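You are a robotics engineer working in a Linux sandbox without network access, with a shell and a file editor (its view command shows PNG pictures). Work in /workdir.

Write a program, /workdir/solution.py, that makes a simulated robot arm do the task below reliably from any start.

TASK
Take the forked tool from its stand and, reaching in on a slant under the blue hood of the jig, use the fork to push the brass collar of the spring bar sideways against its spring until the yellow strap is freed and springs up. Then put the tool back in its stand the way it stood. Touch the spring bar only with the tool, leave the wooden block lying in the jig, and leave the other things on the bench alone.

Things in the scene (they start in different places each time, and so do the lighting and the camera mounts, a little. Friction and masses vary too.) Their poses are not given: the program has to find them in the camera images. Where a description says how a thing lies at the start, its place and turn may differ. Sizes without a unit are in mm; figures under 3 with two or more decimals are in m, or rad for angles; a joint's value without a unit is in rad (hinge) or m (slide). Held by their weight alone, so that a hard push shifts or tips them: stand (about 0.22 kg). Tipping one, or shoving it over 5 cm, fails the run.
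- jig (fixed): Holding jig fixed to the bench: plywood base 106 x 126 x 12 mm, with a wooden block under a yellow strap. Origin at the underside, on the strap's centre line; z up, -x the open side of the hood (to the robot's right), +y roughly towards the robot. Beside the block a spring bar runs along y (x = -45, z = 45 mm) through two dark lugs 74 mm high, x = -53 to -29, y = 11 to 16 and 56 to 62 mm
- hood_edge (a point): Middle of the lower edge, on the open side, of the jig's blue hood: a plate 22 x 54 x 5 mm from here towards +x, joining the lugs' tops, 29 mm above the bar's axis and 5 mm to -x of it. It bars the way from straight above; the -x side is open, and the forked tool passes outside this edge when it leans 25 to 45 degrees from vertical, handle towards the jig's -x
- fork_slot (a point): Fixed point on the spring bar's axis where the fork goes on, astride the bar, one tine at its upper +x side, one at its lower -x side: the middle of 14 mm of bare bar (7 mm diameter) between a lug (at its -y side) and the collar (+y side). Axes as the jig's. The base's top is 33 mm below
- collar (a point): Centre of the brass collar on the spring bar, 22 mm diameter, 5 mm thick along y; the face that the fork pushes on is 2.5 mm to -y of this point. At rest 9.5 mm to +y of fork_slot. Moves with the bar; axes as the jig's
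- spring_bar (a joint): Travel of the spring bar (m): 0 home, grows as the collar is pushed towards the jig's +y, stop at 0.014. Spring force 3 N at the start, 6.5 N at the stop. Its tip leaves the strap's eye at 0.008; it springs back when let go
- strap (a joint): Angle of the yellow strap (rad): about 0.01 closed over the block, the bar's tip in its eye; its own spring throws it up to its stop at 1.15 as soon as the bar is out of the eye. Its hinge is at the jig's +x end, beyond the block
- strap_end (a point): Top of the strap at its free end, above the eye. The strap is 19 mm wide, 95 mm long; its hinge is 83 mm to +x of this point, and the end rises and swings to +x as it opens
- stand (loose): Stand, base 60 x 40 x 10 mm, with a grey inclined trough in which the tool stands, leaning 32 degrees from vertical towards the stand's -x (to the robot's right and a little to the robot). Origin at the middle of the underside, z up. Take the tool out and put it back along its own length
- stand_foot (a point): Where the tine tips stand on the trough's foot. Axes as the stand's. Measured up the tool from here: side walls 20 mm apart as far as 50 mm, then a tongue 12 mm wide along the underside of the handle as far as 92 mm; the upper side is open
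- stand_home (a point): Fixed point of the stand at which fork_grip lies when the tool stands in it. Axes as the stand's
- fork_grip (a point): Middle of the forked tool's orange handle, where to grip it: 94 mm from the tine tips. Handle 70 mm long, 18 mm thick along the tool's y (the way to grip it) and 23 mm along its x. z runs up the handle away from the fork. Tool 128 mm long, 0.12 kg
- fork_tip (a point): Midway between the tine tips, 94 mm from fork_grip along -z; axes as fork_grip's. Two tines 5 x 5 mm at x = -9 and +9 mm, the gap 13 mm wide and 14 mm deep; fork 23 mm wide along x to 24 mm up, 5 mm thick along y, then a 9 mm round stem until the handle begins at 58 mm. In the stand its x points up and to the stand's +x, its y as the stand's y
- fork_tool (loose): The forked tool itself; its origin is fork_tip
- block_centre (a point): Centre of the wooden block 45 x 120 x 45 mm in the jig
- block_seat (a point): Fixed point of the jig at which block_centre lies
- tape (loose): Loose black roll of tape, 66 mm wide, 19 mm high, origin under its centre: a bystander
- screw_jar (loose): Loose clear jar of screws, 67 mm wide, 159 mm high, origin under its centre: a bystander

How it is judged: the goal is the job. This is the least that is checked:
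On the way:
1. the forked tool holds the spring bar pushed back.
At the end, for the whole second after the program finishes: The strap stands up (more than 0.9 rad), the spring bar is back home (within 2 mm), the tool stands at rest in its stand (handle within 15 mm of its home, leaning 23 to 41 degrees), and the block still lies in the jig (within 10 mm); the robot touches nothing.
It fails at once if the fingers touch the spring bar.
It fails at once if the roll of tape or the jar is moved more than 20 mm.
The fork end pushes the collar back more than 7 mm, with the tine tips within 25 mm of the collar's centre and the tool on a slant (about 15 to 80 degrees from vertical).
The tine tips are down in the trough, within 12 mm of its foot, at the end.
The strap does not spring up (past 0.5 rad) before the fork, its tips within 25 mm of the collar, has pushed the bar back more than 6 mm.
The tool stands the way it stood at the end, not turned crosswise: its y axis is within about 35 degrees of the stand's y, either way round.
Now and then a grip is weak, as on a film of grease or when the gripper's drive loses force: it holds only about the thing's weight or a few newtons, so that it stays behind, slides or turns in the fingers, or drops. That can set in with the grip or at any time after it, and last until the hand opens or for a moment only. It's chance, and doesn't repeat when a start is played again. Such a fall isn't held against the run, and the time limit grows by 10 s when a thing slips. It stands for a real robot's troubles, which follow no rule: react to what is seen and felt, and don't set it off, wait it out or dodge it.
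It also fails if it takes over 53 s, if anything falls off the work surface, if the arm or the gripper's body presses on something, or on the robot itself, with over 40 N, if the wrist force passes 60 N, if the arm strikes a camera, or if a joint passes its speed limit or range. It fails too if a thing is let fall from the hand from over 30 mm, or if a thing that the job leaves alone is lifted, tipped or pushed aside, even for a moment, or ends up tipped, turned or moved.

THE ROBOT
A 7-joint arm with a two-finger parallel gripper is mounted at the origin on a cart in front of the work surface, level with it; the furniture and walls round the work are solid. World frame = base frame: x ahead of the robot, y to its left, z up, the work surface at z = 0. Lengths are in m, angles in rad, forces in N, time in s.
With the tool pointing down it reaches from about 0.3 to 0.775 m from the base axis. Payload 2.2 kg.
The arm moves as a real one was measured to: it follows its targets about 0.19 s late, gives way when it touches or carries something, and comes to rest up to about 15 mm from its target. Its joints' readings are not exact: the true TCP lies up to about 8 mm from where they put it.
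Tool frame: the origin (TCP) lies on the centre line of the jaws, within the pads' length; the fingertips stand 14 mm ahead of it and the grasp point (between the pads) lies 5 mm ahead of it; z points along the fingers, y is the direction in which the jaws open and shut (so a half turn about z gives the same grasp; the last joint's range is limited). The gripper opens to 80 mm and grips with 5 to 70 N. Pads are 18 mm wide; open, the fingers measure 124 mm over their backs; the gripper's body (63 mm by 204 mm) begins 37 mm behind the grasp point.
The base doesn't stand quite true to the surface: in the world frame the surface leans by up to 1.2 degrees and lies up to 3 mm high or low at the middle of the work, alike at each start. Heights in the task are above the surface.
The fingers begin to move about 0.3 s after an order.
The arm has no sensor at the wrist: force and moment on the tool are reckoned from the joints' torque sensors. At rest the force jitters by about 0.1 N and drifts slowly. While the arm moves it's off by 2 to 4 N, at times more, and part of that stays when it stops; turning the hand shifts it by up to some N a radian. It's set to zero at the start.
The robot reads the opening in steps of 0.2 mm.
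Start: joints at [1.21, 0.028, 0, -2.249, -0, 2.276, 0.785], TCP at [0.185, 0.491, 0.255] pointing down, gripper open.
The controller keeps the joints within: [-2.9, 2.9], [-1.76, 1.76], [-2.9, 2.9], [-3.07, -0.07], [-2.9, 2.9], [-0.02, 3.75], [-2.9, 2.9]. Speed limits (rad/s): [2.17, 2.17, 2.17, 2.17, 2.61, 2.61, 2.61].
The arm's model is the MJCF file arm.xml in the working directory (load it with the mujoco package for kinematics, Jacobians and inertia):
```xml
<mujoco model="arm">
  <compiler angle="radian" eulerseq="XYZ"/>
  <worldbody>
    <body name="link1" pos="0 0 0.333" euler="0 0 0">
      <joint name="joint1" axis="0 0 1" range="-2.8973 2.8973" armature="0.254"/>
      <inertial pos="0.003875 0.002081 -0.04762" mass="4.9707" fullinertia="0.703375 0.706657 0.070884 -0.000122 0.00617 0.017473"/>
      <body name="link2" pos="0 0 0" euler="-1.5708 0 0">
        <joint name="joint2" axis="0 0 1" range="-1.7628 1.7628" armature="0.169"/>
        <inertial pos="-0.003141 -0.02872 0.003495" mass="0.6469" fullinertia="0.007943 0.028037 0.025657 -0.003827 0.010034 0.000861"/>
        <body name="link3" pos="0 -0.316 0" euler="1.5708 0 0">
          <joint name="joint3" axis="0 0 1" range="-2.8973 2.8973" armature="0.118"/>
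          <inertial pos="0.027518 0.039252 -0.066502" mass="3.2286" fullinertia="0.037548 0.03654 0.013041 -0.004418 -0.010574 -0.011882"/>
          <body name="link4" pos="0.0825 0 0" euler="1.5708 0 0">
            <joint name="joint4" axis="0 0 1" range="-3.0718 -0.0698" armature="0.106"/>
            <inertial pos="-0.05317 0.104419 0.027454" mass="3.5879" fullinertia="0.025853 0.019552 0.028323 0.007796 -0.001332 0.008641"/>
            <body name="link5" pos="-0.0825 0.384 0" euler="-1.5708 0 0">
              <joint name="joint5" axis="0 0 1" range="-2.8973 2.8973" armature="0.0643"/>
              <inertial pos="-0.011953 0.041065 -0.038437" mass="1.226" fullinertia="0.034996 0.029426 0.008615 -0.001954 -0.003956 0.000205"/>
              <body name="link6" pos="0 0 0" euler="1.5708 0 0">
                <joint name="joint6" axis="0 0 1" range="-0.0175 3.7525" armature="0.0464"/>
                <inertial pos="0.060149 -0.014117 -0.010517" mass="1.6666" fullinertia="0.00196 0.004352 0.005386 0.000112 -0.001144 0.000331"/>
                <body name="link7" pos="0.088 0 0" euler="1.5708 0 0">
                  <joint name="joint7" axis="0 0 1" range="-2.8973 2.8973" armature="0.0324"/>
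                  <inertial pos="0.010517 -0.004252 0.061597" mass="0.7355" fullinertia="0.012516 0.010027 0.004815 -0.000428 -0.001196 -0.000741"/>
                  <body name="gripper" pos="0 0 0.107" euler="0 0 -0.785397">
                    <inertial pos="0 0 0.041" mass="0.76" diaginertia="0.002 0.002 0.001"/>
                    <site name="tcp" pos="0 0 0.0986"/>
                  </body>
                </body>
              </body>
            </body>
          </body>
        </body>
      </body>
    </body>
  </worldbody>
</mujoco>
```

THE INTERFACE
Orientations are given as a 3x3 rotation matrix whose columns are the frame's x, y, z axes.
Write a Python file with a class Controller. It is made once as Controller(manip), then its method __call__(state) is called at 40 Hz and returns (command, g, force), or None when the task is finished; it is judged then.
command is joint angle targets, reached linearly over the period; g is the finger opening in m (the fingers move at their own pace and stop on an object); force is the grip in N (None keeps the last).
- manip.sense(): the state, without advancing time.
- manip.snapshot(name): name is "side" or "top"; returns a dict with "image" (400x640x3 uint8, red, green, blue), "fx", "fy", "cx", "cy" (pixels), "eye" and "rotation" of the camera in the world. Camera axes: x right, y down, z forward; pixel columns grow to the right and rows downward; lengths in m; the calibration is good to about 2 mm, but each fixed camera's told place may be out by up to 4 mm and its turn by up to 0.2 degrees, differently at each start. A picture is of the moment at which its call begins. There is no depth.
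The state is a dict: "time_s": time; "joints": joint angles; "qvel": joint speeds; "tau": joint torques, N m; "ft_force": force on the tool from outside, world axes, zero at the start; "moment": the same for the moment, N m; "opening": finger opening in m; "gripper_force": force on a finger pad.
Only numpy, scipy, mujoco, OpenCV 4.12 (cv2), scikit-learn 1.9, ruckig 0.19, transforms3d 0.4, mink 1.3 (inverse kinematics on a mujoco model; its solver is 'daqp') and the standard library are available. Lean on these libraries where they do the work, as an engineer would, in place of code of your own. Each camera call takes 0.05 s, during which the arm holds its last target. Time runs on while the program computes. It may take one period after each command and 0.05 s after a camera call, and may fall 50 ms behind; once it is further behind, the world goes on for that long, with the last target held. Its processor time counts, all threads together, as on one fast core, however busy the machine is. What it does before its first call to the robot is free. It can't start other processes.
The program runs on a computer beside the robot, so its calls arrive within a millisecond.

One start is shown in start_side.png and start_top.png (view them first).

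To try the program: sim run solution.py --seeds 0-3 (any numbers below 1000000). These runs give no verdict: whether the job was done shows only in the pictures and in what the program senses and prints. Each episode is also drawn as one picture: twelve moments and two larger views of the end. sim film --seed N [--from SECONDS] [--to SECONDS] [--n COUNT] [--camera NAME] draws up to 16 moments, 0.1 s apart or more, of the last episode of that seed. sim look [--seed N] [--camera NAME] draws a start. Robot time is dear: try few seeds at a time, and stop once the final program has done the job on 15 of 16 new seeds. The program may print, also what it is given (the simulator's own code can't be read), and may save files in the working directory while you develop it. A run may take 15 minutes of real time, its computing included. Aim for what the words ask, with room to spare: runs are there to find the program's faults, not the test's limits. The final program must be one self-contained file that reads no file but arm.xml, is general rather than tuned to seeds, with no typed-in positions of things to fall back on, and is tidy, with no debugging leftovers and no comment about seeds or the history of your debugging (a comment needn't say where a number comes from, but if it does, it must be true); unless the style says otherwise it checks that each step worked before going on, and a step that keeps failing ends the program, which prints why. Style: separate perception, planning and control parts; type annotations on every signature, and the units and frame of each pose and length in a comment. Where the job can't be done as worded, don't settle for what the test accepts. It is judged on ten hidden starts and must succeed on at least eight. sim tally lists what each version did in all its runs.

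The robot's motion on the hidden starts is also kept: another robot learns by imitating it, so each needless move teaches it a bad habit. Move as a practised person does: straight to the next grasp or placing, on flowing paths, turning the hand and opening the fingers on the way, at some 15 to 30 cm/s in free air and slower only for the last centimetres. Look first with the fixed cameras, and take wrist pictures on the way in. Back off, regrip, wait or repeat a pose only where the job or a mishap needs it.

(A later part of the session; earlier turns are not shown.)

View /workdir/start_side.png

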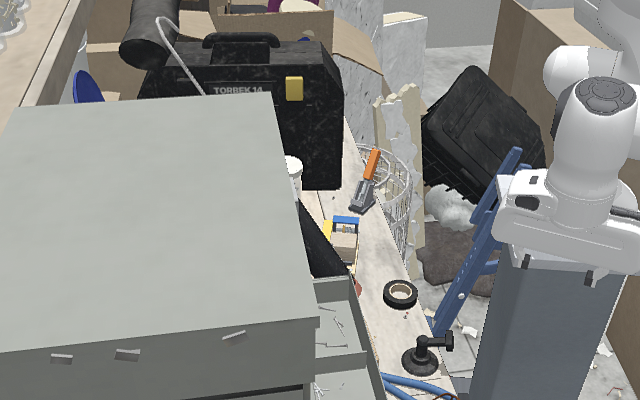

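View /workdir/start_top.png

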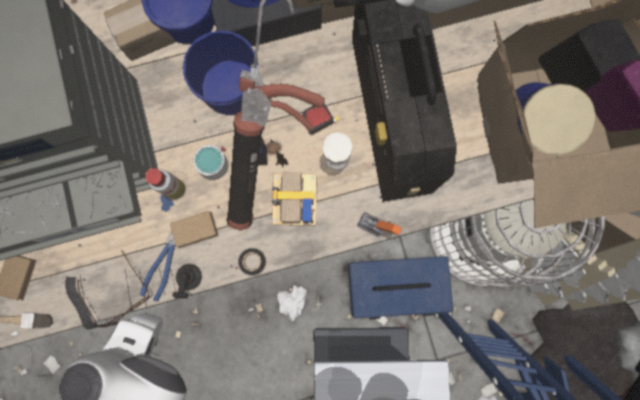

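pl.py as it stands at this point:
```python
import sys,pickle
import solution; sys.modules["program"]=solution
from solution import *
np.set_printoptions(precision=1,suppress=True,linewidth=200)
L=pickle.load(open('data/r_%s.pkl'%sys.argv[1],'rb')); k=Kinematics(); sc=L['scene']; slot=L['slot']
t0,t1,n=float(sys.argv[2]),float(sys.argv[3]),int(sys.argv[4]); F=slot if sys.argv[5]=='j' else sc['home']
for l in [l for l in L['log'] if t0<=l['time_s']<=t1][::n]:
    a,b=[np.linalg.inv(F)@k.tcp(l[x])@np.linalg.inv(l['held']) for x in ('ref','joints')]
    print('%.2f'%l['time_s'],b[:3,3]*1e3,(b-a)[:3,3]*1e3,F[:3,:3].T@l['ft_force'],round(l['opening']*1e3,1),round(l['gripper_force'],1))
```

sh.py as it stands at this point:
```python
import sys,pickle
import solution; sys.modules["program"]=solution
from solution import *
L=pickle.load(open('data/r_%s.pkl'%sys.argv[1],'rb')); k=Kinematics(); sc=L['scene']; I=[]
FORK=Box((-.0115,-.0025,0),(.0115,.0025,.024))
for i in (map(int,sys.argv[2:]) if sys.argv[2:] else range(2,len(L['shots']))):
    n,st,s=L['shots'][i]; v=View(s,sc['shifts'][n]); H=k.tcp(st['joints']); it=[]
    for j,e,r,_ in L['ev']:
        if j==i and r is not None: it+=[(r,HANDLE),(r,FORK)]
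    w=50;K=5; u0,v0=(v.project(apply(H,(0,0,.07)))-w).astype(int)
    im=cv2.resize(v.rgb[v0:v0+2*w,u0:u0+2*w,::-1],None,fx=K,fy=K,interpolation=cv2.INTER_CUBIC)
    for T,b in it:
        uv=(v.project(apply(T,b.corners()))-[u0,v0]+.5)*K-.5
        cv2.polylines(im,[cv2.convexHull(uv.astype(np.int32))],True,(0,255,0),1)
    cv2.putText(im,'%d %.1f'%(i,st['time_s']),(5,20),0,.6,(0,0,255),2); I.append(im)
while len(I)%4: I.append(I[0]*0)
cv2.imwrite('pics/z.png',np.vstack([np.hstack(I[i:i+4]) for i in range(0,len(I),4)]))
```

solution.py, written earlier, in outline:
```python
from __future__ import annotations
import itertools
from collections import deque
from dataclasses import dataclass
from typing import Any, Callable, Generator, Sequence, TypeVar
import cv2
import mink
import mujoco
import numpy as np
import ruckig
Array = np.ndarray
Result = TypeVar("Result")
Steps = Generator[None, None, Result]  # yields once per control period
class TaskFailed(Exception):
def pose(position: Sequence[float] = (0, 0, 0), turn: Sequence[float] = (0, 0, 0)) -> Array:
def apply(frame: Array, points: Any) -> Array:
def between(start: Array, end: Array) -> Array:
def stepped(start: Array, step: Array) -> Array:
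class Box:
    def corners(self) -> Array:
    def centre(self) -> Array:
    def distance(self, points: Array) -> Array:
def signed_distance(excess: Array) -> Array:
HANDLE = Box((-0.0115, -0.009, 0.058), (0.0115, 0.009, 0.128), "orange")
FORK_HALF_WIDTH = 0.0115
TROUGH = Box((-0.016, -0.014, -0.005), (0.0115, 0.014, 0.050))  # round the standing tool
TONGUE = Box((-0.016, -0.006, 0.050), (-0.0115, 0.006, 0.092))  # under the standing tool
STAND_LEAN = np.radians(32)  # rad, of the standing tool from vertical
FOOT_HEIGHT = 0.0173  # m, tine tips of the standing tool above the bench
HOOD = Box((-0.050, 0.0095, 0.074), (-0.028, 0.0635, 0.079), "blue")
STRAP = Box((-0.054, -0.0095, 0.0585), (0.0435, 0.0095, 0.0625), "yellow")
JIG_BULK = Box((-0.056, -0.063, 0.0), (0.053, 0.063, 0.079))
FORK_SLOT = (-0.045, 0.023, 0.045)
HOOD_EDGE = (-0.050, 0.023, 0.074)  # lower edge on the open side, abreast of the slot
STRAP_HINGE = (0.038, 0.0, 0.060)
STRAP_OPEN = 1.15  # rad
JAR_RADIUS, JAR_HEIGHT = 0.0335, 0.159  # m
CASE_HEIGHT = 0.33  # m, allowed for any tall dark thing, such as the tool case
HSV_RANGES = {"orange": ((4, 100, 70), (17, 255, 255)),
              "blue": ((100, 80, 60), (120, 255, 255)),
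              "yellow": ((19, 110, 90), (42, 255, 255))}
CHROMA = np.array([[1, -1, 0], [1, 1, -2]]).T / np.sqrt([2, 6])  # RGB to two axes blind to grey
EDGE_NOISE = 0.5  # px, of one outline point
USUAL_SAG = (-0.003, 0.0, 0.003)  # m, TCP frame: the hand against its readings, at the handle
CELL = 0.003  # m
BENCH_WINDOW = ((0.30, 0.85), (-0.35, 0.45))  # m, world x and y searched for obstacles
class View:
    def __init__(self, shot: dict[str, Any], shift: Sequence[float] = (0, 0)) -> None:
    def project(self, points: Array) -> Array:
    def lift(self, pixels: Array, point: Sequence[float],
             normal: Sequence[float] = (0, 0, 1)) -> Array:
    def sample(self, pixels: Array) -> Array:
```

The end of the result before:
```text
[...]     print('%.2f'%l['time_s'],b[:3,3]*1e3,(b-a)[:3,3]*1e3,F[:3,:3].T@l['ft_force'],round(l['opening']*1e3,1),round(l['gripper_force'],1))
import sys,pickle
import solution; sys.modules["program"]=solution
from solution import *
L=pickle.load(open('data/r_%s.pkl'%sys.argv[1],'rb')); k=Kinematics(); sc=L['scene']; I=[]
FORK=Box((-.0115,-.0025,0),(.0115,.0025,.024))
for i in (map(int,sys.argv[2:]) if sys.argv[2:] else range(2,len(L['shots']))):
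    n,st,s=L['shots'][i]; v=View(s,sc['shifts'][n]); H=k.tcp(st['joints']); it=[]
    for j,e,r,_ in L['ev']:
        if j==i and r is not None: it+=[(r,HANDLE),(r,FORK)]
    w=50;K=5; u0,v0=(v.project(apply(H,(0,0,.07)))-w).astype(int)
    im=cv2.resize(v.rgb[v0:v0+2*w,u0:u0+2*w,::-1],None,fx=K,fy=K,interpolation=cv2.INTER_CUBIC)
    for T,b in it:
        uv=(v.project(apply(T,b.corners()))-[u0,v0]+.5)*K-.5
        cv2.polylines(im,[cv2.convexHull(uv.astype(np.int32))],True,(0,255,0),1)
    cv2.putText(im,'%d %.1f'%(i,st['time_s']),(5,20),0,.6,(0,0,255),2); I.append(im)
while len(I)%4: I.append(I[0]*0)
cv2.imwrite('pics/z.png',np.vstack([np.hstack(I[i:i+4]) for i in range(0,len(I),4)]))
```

```bash
cd /workdir && ls pics/film_*_215.png; python - <<'E'
import cv2,glob,numpy as np,os
fs=sorted(glob.glob('pics/film_*_215.png'),key=os.path.getmtime); R=[]
for f in fs:
    im=cv2.imread(f); r=[cv2.resize(im[870:950,290:370],None,fx=9,fy=9,interpolation=cv2.INTER_CUBIC),cv2.resize(im[820:940,865:985],None,fx=6,fy=6,interpolation=cv2.INTER_CUBIC)]
    r=np.hstack(r); r[::60]=r[::60]//2+np.uint8([0,120,0]); r[:,::60]=r[:,::60]//2+np.uint8([0,120,0]); R.append(r)
cv2.imwrite('pics/z.png',np.vstack(R))
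E
```

View /workdir/pics/z.png

```text
pics/film_95_215.png
pics/film_96_215.png
```

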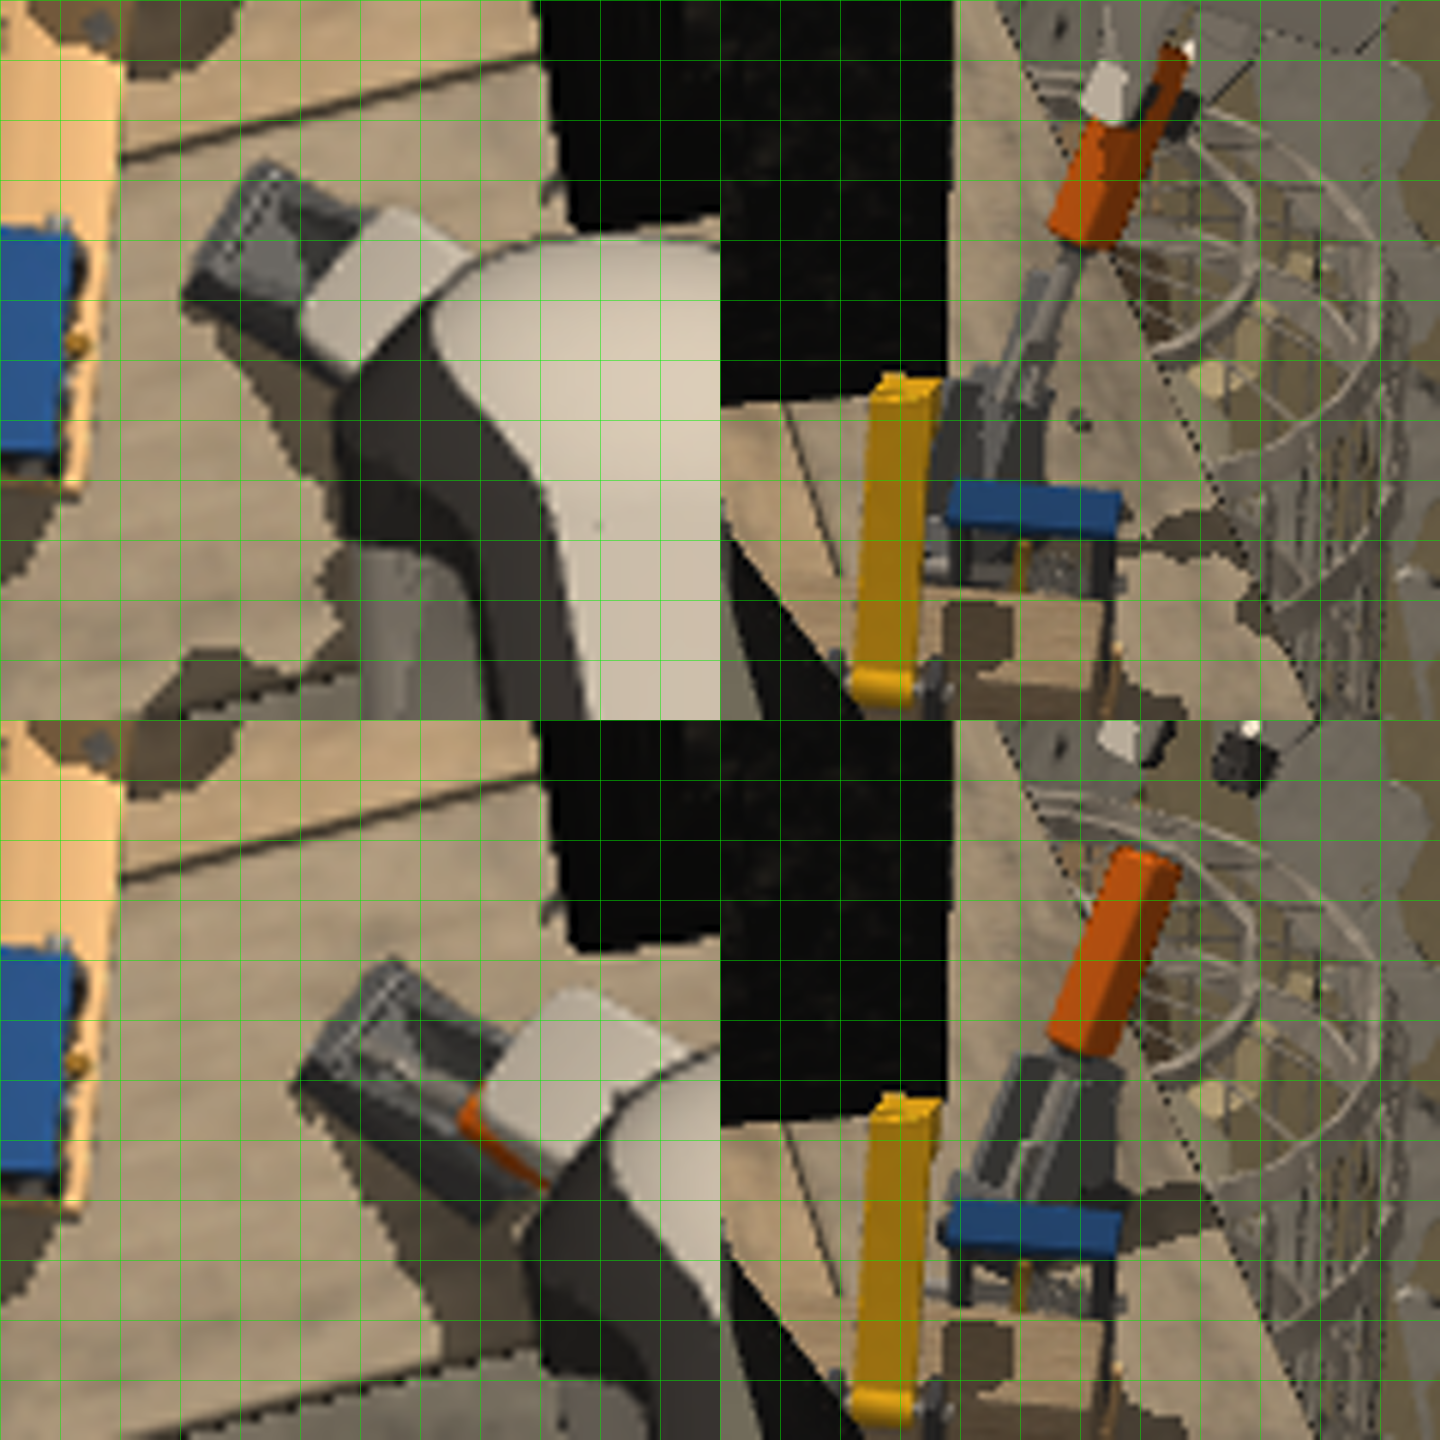

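```bash
cd /workdir && python - <<'E'
import cv2,numpy as np
I=[]
for f,T in (('pics/part_3_215.png',np.linspace(5,20,16)),('pics/part_4_215.png',np.linspace(20,31,16))):
    im=cv2.imread(f)
    for i,t in enumerate(T):
        c=im[225*(i//4):,300*(i%4):][65:130,145:185]; c=cv2.resize(c,None,fx=6,fy=6,interpolation=cv2.INTER_LANCZOS4)
        c=np.clip(c*1.5,0,255).astype(np.uint8); c[::60]=c[::60]//2+np.uint8([0,120,0]); c[:,::60]=c[:,::60]//2+np.uint8([0,120,0]); cv2.putText(c,'%.1f'%t,(3,20),0,.7,(0,255,255),2); I.append(c)
cv2.imwrite('pics/z.png',np.vstack([np.hstack(I[i:i+8]) for i in range(0,32,8)]))
E
```

View /workdir/pics/z.png

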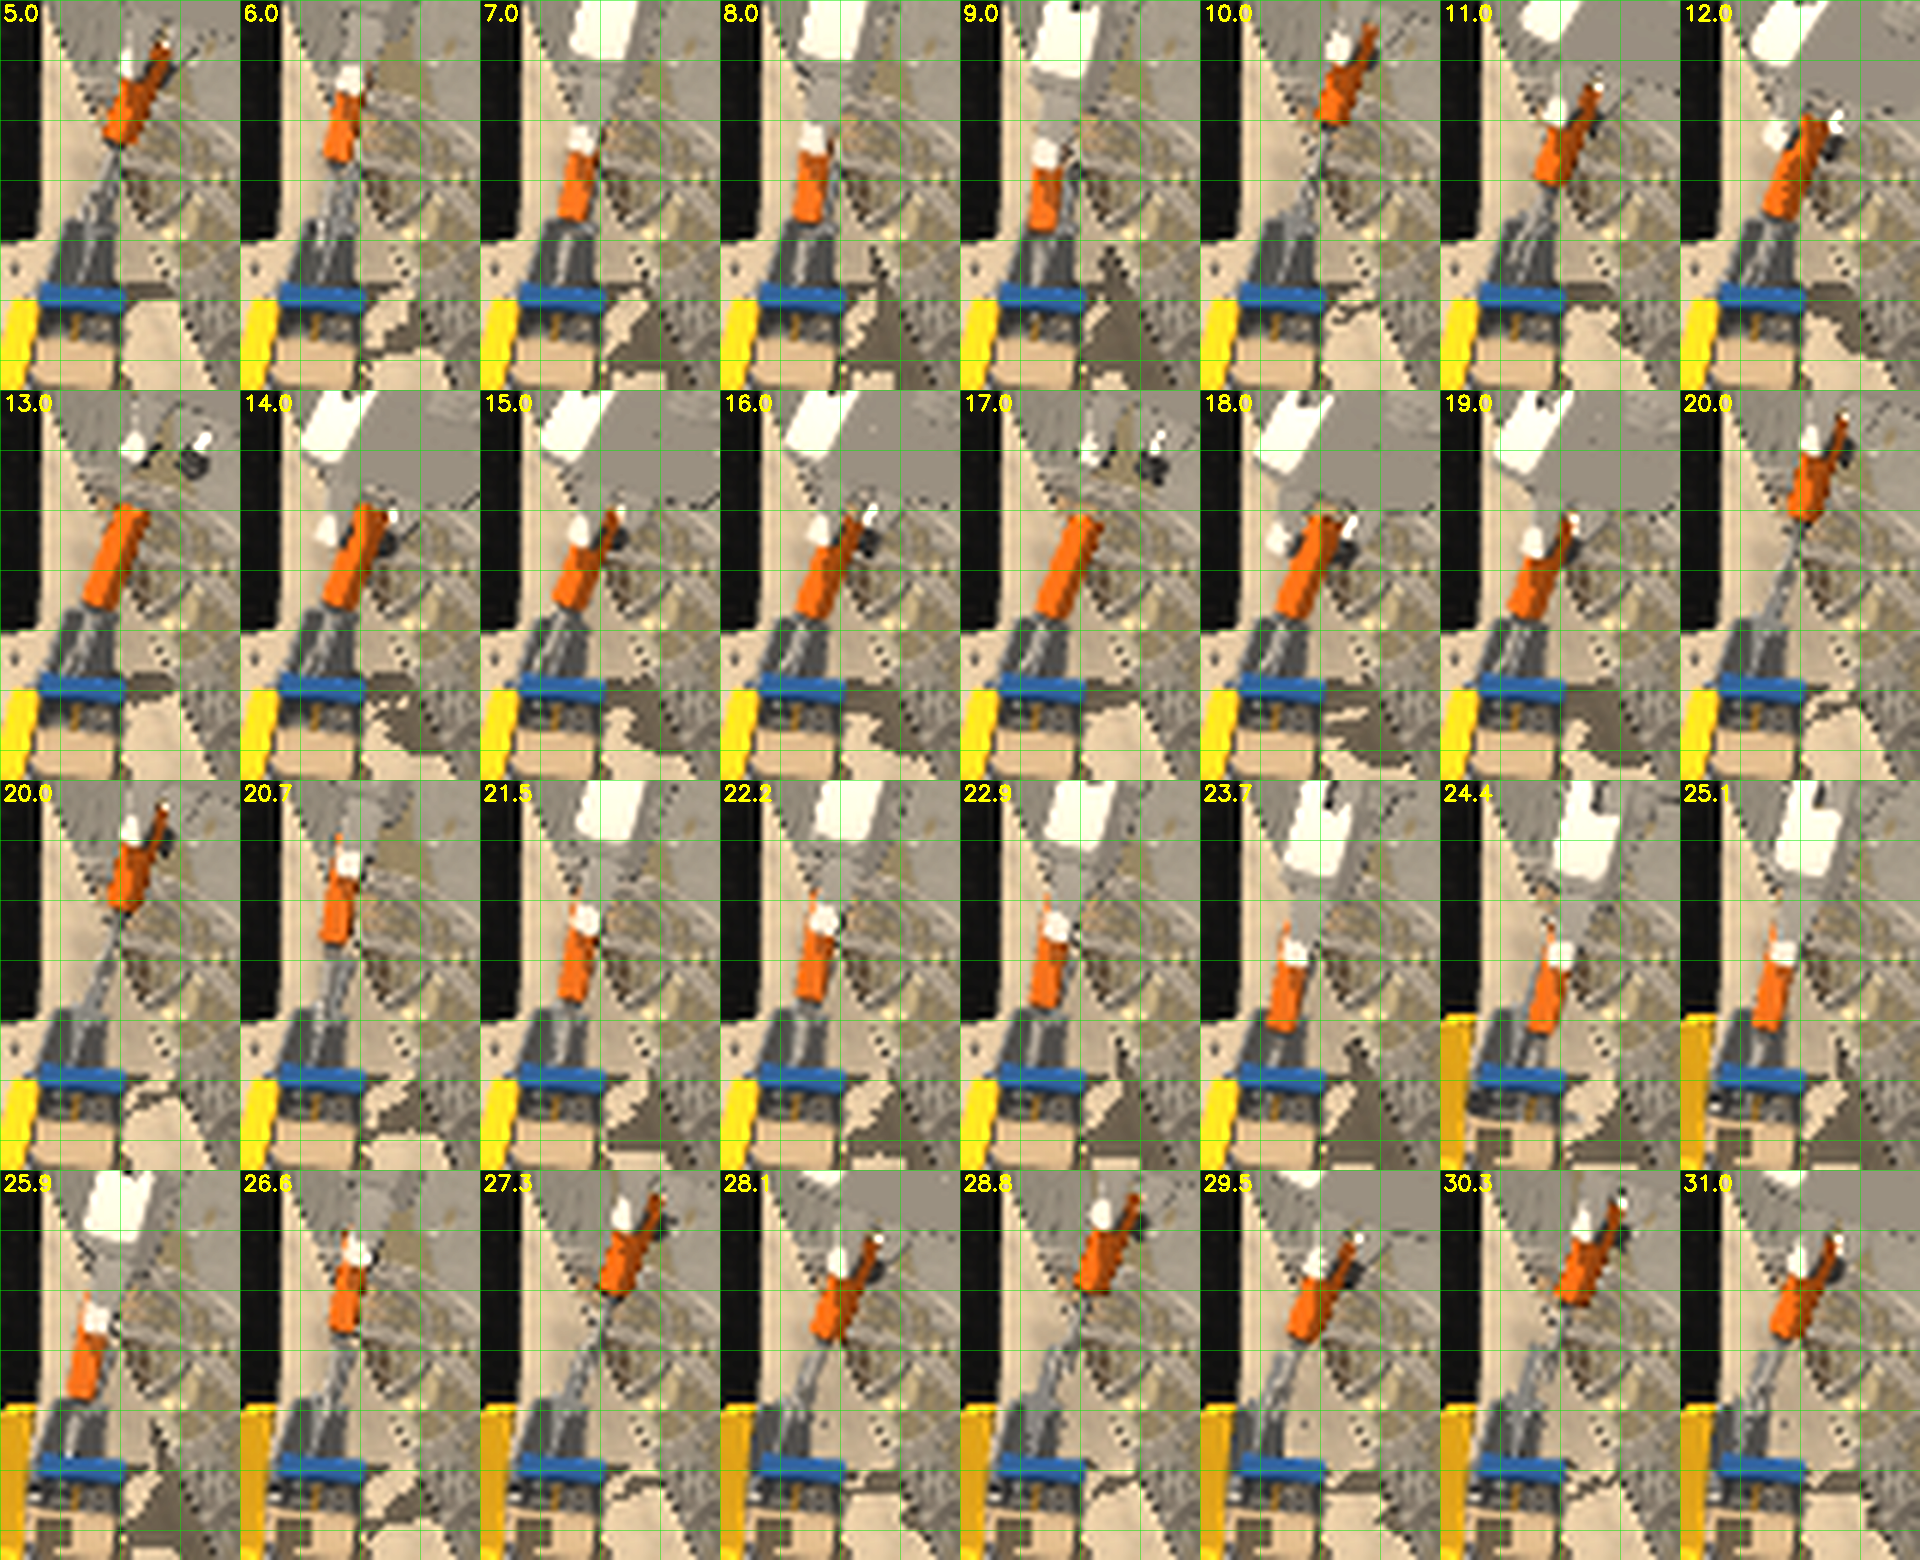

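```bash
cd /workdir && python pl.py 538_164 7.3 9.3 3 j; cat solution.py devtail.py > dev.py; cat > f2.py <<'E'

_pf=Task.put_fork_on
def _put(s):
    yield from _pf(s)
    if 'a' not in _S: _S['a']=1; raise Mishap('FORCED')
Task.put_fork_on=_put
_fs=follow_stand
def follow_stand(*a):
    r=_fs(*a); _p('follow',_d(a[2],a[1]),'->',_d(a[2],r)); return r
_C2=Controller
class Controller(_C2):
    t0=None; over=False
    def __call__(s,st):
        t=_S.get('task'); on=False
        if t and not s.over:
            if s.t0 is None and 'a' in _S and t.working and 0.002<np.linalg.norm(t.tips_in(t.scene.home))<0.02: s.t0=st['time_s']; _p('FAULT')
            if s.t0 is not None:
                if s.arm.opening>0.001: s.over=True
                else: on=True
        r=_C2.__call__(s,st)
        return r if r is None or not on else (r[0],r[1],5.)
E
cat f2.py >> dev.py; sim run dev.py --seeds 215; python sh.py 538_164
```

View /workdir/pics/z.png

```text
7.31 [-1.1  3.4 13.7] [-1.3 -0.6 -0.3] [-4.  -1.7  0.4] 23.1 67.8
7.38 [-0.9  3.2 13.7] [-2.4 -0.8 -0.3] [-5.  -1.   0.8] 23.1 68.0
7.46 [-0.8  3.2 13.7] [-3.6 -0.8 -0.3] [-5.1 -1.   0.3] 23.1 68.1
7.53 [-0.7  3.3 13.7] [-4.8 -0.7 -0.3] [-4.7 -1.3 -0.3] 23.1 68.2
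7.66 [ 0.9  3.2 14.2] [-4.6 -0.8 -0.2] [-6.9 -1.4  0.1] 23.1 68.4
7.73 [ 1.   3.2 14.2] [-4.5 -0.8 -0.2] [-7.1 -1.7 -0.1] 23.1 68.5
7.81 [ 0.8  3.2 14.2] [-4.3 -0.5 -0. ] [-5.8 -1.4  0.3] 23.1 68.2
7.88 [ 0.6  2.8 14. ] [-3.2 -0.2  0.4] [-4.9 -0.4  0.9] 23.1 68.1
7.96 [ 0.5  2.  13.5] [-1.5  0.1  0.8] [-4.  -0.1  1.1] 23.1 68.0
8.03 [ 0.3  1.1 12.8] [0.1 0.2 1. ] [-3.7 -0.7  0.8] 23.1 67.9
8.11 [ 0.1  0.2 12.2] [ 1.1 -0.   1. ] [-3.  -0.9  0.5] 23.1 67.8
8.18 [-0.  -0.3 11.7] [ 1.3 -0.3  0.8] [-2.7 -1.7  0.8] 23.0 67.7
8.26 [-0.3  0.  10.7] [1.1 0.  0.2] [-2.8 -1.7  1.5] 23.0 67.6
8.33 [-0.1  0.6  8.5] [ 1.2  0.6 -0.2] [-2.9 -2.6  2. ] 23.1 67.8
8.41 [-0.4  0.9  5.9] [ 0.9  0.9 -0.1] [-2.9 -2.1  1.8] 23.0 67.7
8.48 [-0.5  0.6  3.2] [0.8 0.6 0.2] [-2.5 -1.8  1.1] 23.0 67.7
8.56 [-0.1  0.4  0.4] [1.  0.4 0.4] [-2.2 -1.7  1.7] 23.0 67.5
8.63 [ 1.4  0.5 -2.5] [2.5 0.5 0.3] [-1.  -2.5  2.9] 23.0 67.5
8.71 [ 2.1  0.4 -4.8] [3.1 0.4 0.2] [-2.4 -2.4  2.2] 23.0 67.5
8.78 [ 1.7  0.2 -5.8] [2.7 0.2 0.1] [-1.8 -1.8  1.3] 23.0 67.5
8.86 [ 1.1  0.4 -6.1] [ 2.1  0.4 -0.1] [-1.8 -1.6  1.6] 23.0 67.5
8.93 [ 0.8  0.4 -6.1] [ 1.8  0.4 -0.1] [-1.5 -1.8  1.2] 23.0 67.5
9.01 [ 0.6  0.3 -6.1] [ 1.6 -0.2 -0.1] [-1.3 -2.3  0.7] 23.0 67.5
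9.08 [-0.1  0.9 -6.2] [ 0.9 -1.2 -0.2] [-0.8 -3.   1.4] 23.0 67.5
9.16 [-0.9  3.  -6.7] [ 0.1 -1.3 -0.7] [-1.3 -6.4  1.3] 23.0 67.5
9.23 [-1.3  5.3 -7. ] [-0.3 -1.2 -1. ] [-1.4 -6.9  0.6] 23.0 67.5
seed 215: ran (32.0 s, 0.1 s of it while the program computed)
  peaks (forces smoothed over 0.04 s; joint_speed as a share of its limit): {'wrist_N': 5.94, 'joint_speed': 0.36}
  printed:
    0.00 538_164 home [507.5  36.1  17.2]
    0.00 roll 5 twist 0 tilt 5
    2.95 hand [-2.  -0.   5.3]
    5.92 wide 3 [ 0.  -5.8 -1.1 -1.3 -0.   0. ]
    5.92 look 3 [ 0.  -4.9 -1.1 -0.7 -0.  -0. ]
    7.42 contact [ 0.6 -4.6 -2. ]
    7.58 hood x err -1.3 stall 4.9
    7.58 look 4 [ 0.  -0.1  0.4 -0.6  0.   0. ]
    Mishap: FORCED.
    9.00 look 5 [ 0.  -0.7 -0.  -0.5  0.   0. ]
    9.00 look 6 [ 0.  -0.2 -0.  -0.2 -0.  -0. ]
    10.88 look 7 [ 0.   1.9 -0.2  1.  -0.  -0. ]
    13.68 follow [ 0.   2.8 -1.8  0.4 -0.   0. ] -> [0. 0. 0. 0. 0. 0.]
    14.10 hand [-1.5 -0.   5. ]
    15.45 FAULT
    Mishap: the grip went weak.
    15.50 FORCE DROP
    15.72 look 12 [-0.  -2.5 -1.4  0.2  0.   0. ]
    17.65 follow [ 0.   0.3 -3.1  0.3 -0.   0. ] -> [0. 0. 0. 0. 0. 0.]
    18.07 hand [-1.5 -0.   5. ]
    21.05 wide 17 [-0.  -6.5  0.  -2.9  0.  -0. ]
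    21.05 look 17 [ 0.  -4.4  0.  -1.3 -0.  -0. ]
    22.50 contact [ 1.7 -5.3 -1.8]
    22.65 hood x err -3.1 stall 5.2
    22.65 look 18 [-0.   0.3  0.4 -0.4 -0.  -0. ]
    25.88 look 20 [ 0.  -0.  -0.1 -0.1 -0.  -0. ]
    27.75 look 21 [ 0.   1.  -0.4  0.6  0.  -0. ]
    30.55 follow [ 0.   1.9 -4.   0.5 -0.   0. ] -> [0. 0. 0. 0. 0. 0.]
    30.55 end held [ 0.  -2.1 -5.2 -1.1  0.   0. ]
    strap True True
seed 215 drawn, picture: /workdir/pics/film_97_215.png
1 run
```

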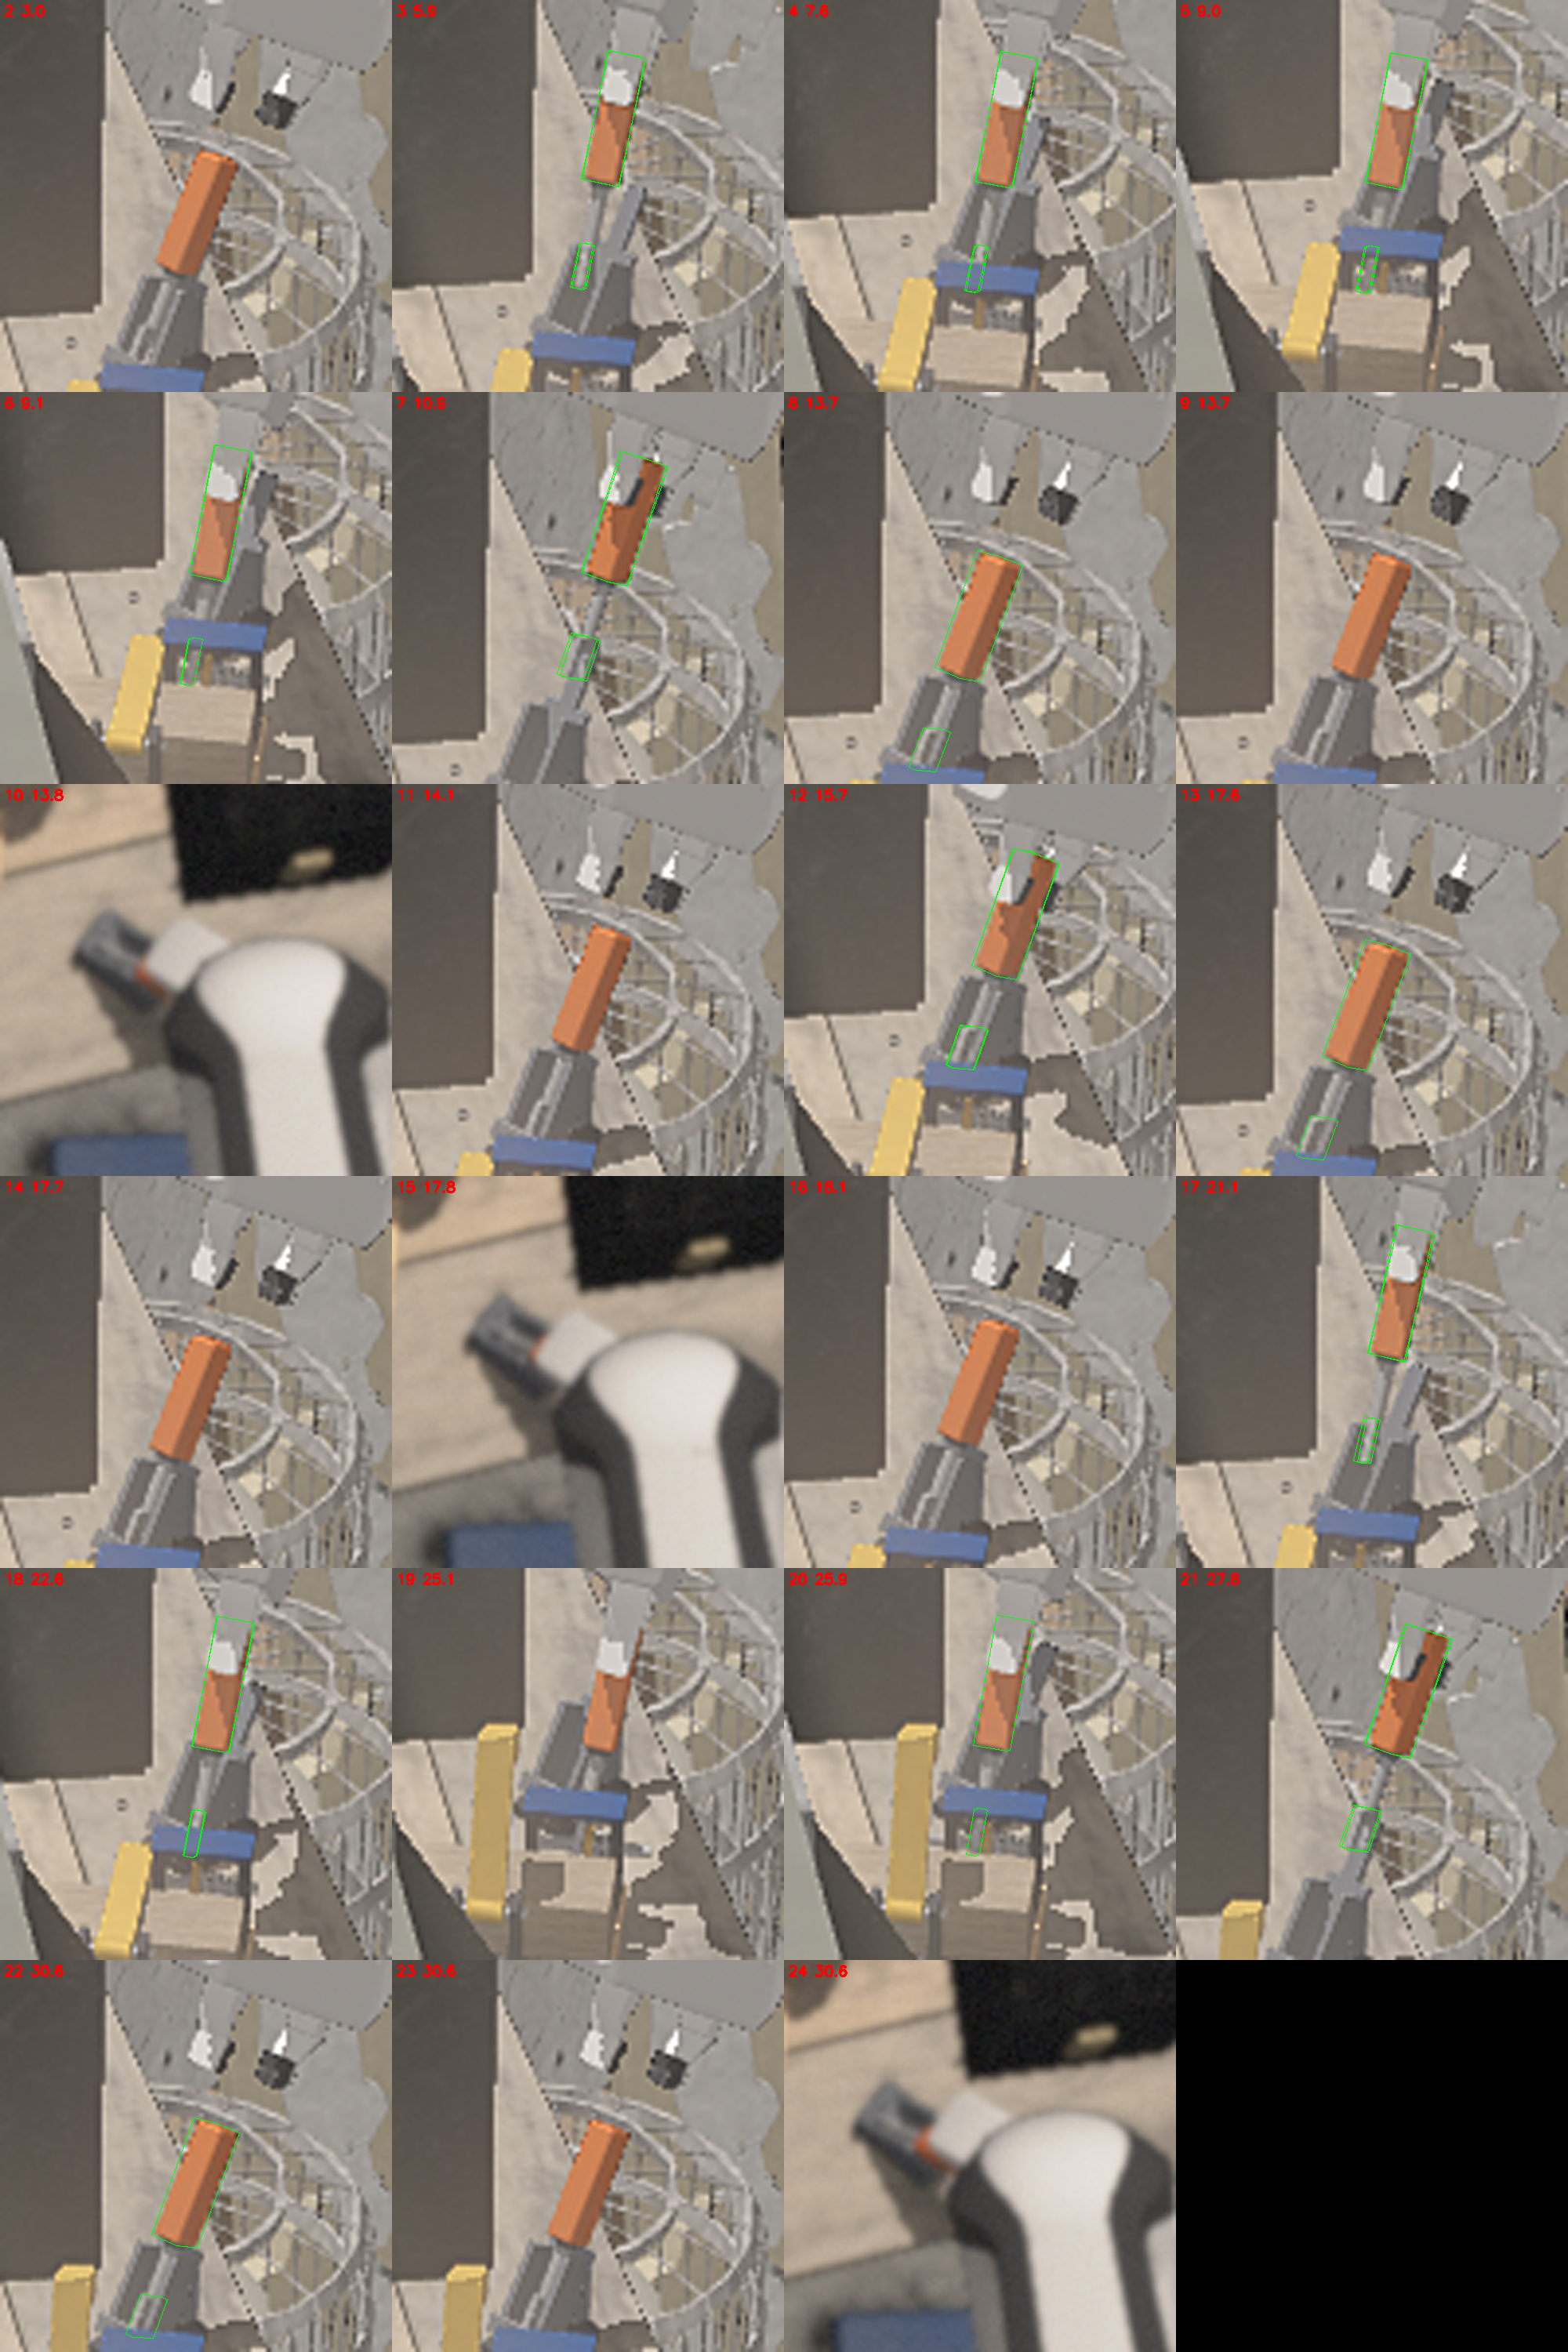

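```bash
cd /workdir && cat > ins.py <<'E'
import sys,pickle,glob,os
import solution; sys.modules["program"]=solution
from solution import *
np.set_printoptions(precision=1,suppress=True,linewidth=200,sign=' ')
k=Kinematics()
for f in sorted(glob.glob('data/r_*.pkl'),key=os.path.getmtime)[-int(sys.argv[1]):]:
    L=pickle.load(open(f,'rb')); F=L['slot']; I=np.linalg.inv(F)
    P=np.array([(I@k.tcp(l['joints'])@np.linalg.inv(l['held']))[:3,3]*1e3 for l in L['log']]); W=np.array([F[:3,:3].T@l['ft_force'] for l in L['log']])
    ok=(np.linalg.norm(P[:,:2],axis=1)<12)&(np.array([l['opening'] for l in L['log']])<.03)
    try: ii=[np.argmax(ok&(P[:,2]<z)) for z in (10,4,1,-2,-5)]
    except: continue
    fin=[(np.linalg.inv(e)@r) for j,e,r,_ in L['ev'] if r is not None][-2]
    print(f[7:-4].ljust(8),'x',P[ii,0],'y',P[ii,1],'fx',W[ii,0]-W[ii[0],0],'fzmax %.1f'%((W[ii[0]:ii[-1]+4,2]-W[ii[0]-8,2]).max()),'end',(apply(fin,HANDLE.centre())-HANDLE.centre())[1:]*1e3)
E
python ins.py 24
```

```text
565_202  x [-0.1 -0.4 -0.2  0.7  1.4] y [-0.1  0.4  0.5  0.4  0.2] fx [ 0.  -0.5 -0.7 -0.5  0.3] fzmax 3.5 end [ 0.5  0.2]
530_220  x [-0.4 -0.9 -0.8  1.7  2.8] y [ 0.2 -0.2 -0.1  0.4  0. ] fx [ 0.  -0.1  0.9  0.1  0.6] fzmax 1.3 end [-0.6 -0.5]
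477_149  x [-0.1 -0.5 -0.3  0.9  1.5] y [ 0.3  0.4  0.2  0.3  0.2] fx [ 0.   0.5  0.2  0.1  1. ] fzmax 2.1 end [-1.3  0.4]
486_209  x [-0.3 -0.7 -0.7  1.1  1.8] y [ 0.2  0.1  0.2  0.3 -0.1] fx [ 0.   0.1  0.3 -0.2 -0. ] fzmax 2.0 end [ 1.8 -0.7]
570_208  x [-0.7 -0.3 -0.4 -0.4 -0.6] y [ 0.3  0.5  0.6  0.4  0.2] fx [ 0.   0.4  1.1  0.2  0.2] fzmax 2.1 end [-0.6 -0.5]
509_117  x [-0.3 -0.7 -0.6  0.3  0.9] y [ 0.   0.2  0.2  0.3  0.2] fx [ 0.   0.3 -0.  -1.2 -0.6] fzmax 2.4 end [ 1. -3.]
597_188  x [-0.3 -0.8 -1.  -1.  -1. ] y [ 0.7  0.2 -0.2 -0.7 -0.6] fx [ 0.   0.9  1.5  0.9  1.1] fzmax 2.7 end [ 0.6 -1.7]
480_221  x [-0.4 -0.7 -0.8 -0.3  0.1] y [ 0.2 -0.3 -0.   0.3  0.2] fx [ 0.  -0.7 -1.2 -1.1 -2.2] fzmax 1.9 end [ 2.2 -3.6]
569_87   x [-0.4 -0.9 -0.8  0.5  1.6] y [ 0.2 -0.5 -0.2  0.3  0.2] fx [ 0.   1.   2.3  1.6  1.7] fzmax 1.2 end [ 4.2 -2.8]
480_207  x [-0.3 -0.6 -0.6 -0.1  0.1] y [ 0.2  0.1  0.2  0.3  0.1] fx [ 0.   0.1 -0.5 -1.1  0. ] fzmax 1.9 end [ 0.4 -3.5]
546_215  x [-0.9 -0.8 -0.6 -0.4 -0.4] y [ 0.6  0.4  0.2  0.3  0.3] fx [ 0.   0.1  0.7  0.2  0.2] fzmax 1.5 end [ 0.6 -2.3]
492_200  x [-0.6 -0.7 -0.7 -0.6 -0.6] y [ 0.2  0.5  0.2  0.1  0. ] fx [ 0.   0.7  0.8  1.5  1.1] fzmax 2.1 end [ 2.1 -2.7]
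521_163  x [-0.3 -0.6 -0.6 -0.2 -0.1] y [ 0.2 -0.5 -0.1  0.2  0.3] fx [ 0.  -0.4  0.1  0.4  0.4] fzmax 2.2 end [ 1.4 -1.5]
527_226  x [-0.1 -0.7 -0.5  0.9  1.7] y [ 0.2  0.5  0.5  0.4  0.1] fx [ 0.   1.3  0.5  1.7  1.3] fzmax 1.6 end [ 0.3 -3.5]
483_216  x [ 0.  -0.5 -0.4  1.   1.9] y [ 0.5 -0.9 -1.2 -1.4 -0.6] fx [ 0.  -0.1  1.   1.2  0.6] fzmax 2.4 end [-1.8 -1.2]
574_199  x [-0.2 -0.5 -0.4  0.9  1.8] y [-0.   0.3  0.3  0.4  0.2] fx [ 0.  -1.5  0.  -0.5 -0.2] fzmax 2.0 end [ 0.2 -1.6]
602_113  x [-0.1 -0.4 -0.2  1.7  2.1] y [-0.3 -0.1  0.1 -0.   0.1] fx [ 0.  -1.   0.1  1.1  1.4] fzmax 1.7 end [ 1.1 -1.3]
542_190  x [-0.  -0.2  0.1  1.1  1.5] y [-0.   0.5  0.4  0.3  0.2] fx [ 0.  -1.4 -1.7 -0.5  0.3] fzmax 1.9 end [-0.  -0.8]
511_97   x [-0.1 -0.4 -0.5  1.8  2.2] y [-0.2 -0.1 -0.   0.2 -0.2] fx [ 0.   0.2  1.4  1.2  1.5] fzmax 1.4 end [ 1.9 -2.2]
Traceback (most recent call last):
  File "/workdir/ins.py", line 13, in <module>
    print(f[7:-4].ljust(8),'x',P[ii,0],'y',P[ii,1],'fx',W[ii,0]-W[ii[0],0],'fzmax %.1f'%((W[ii[0]:ii[-1]+4,2]-W[ii[0]-8,2]).max()),'end',(apply(fin,HANDLE.centre())-HANDLE.centre())[1:]*1e3)
                                                                                         ~~~~~~~~~~~~~~~~~~~~~~~~~~~~~~~~~~~~~~^^
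ValueError: zero-size array to reduction operation maximum which has no identity
```

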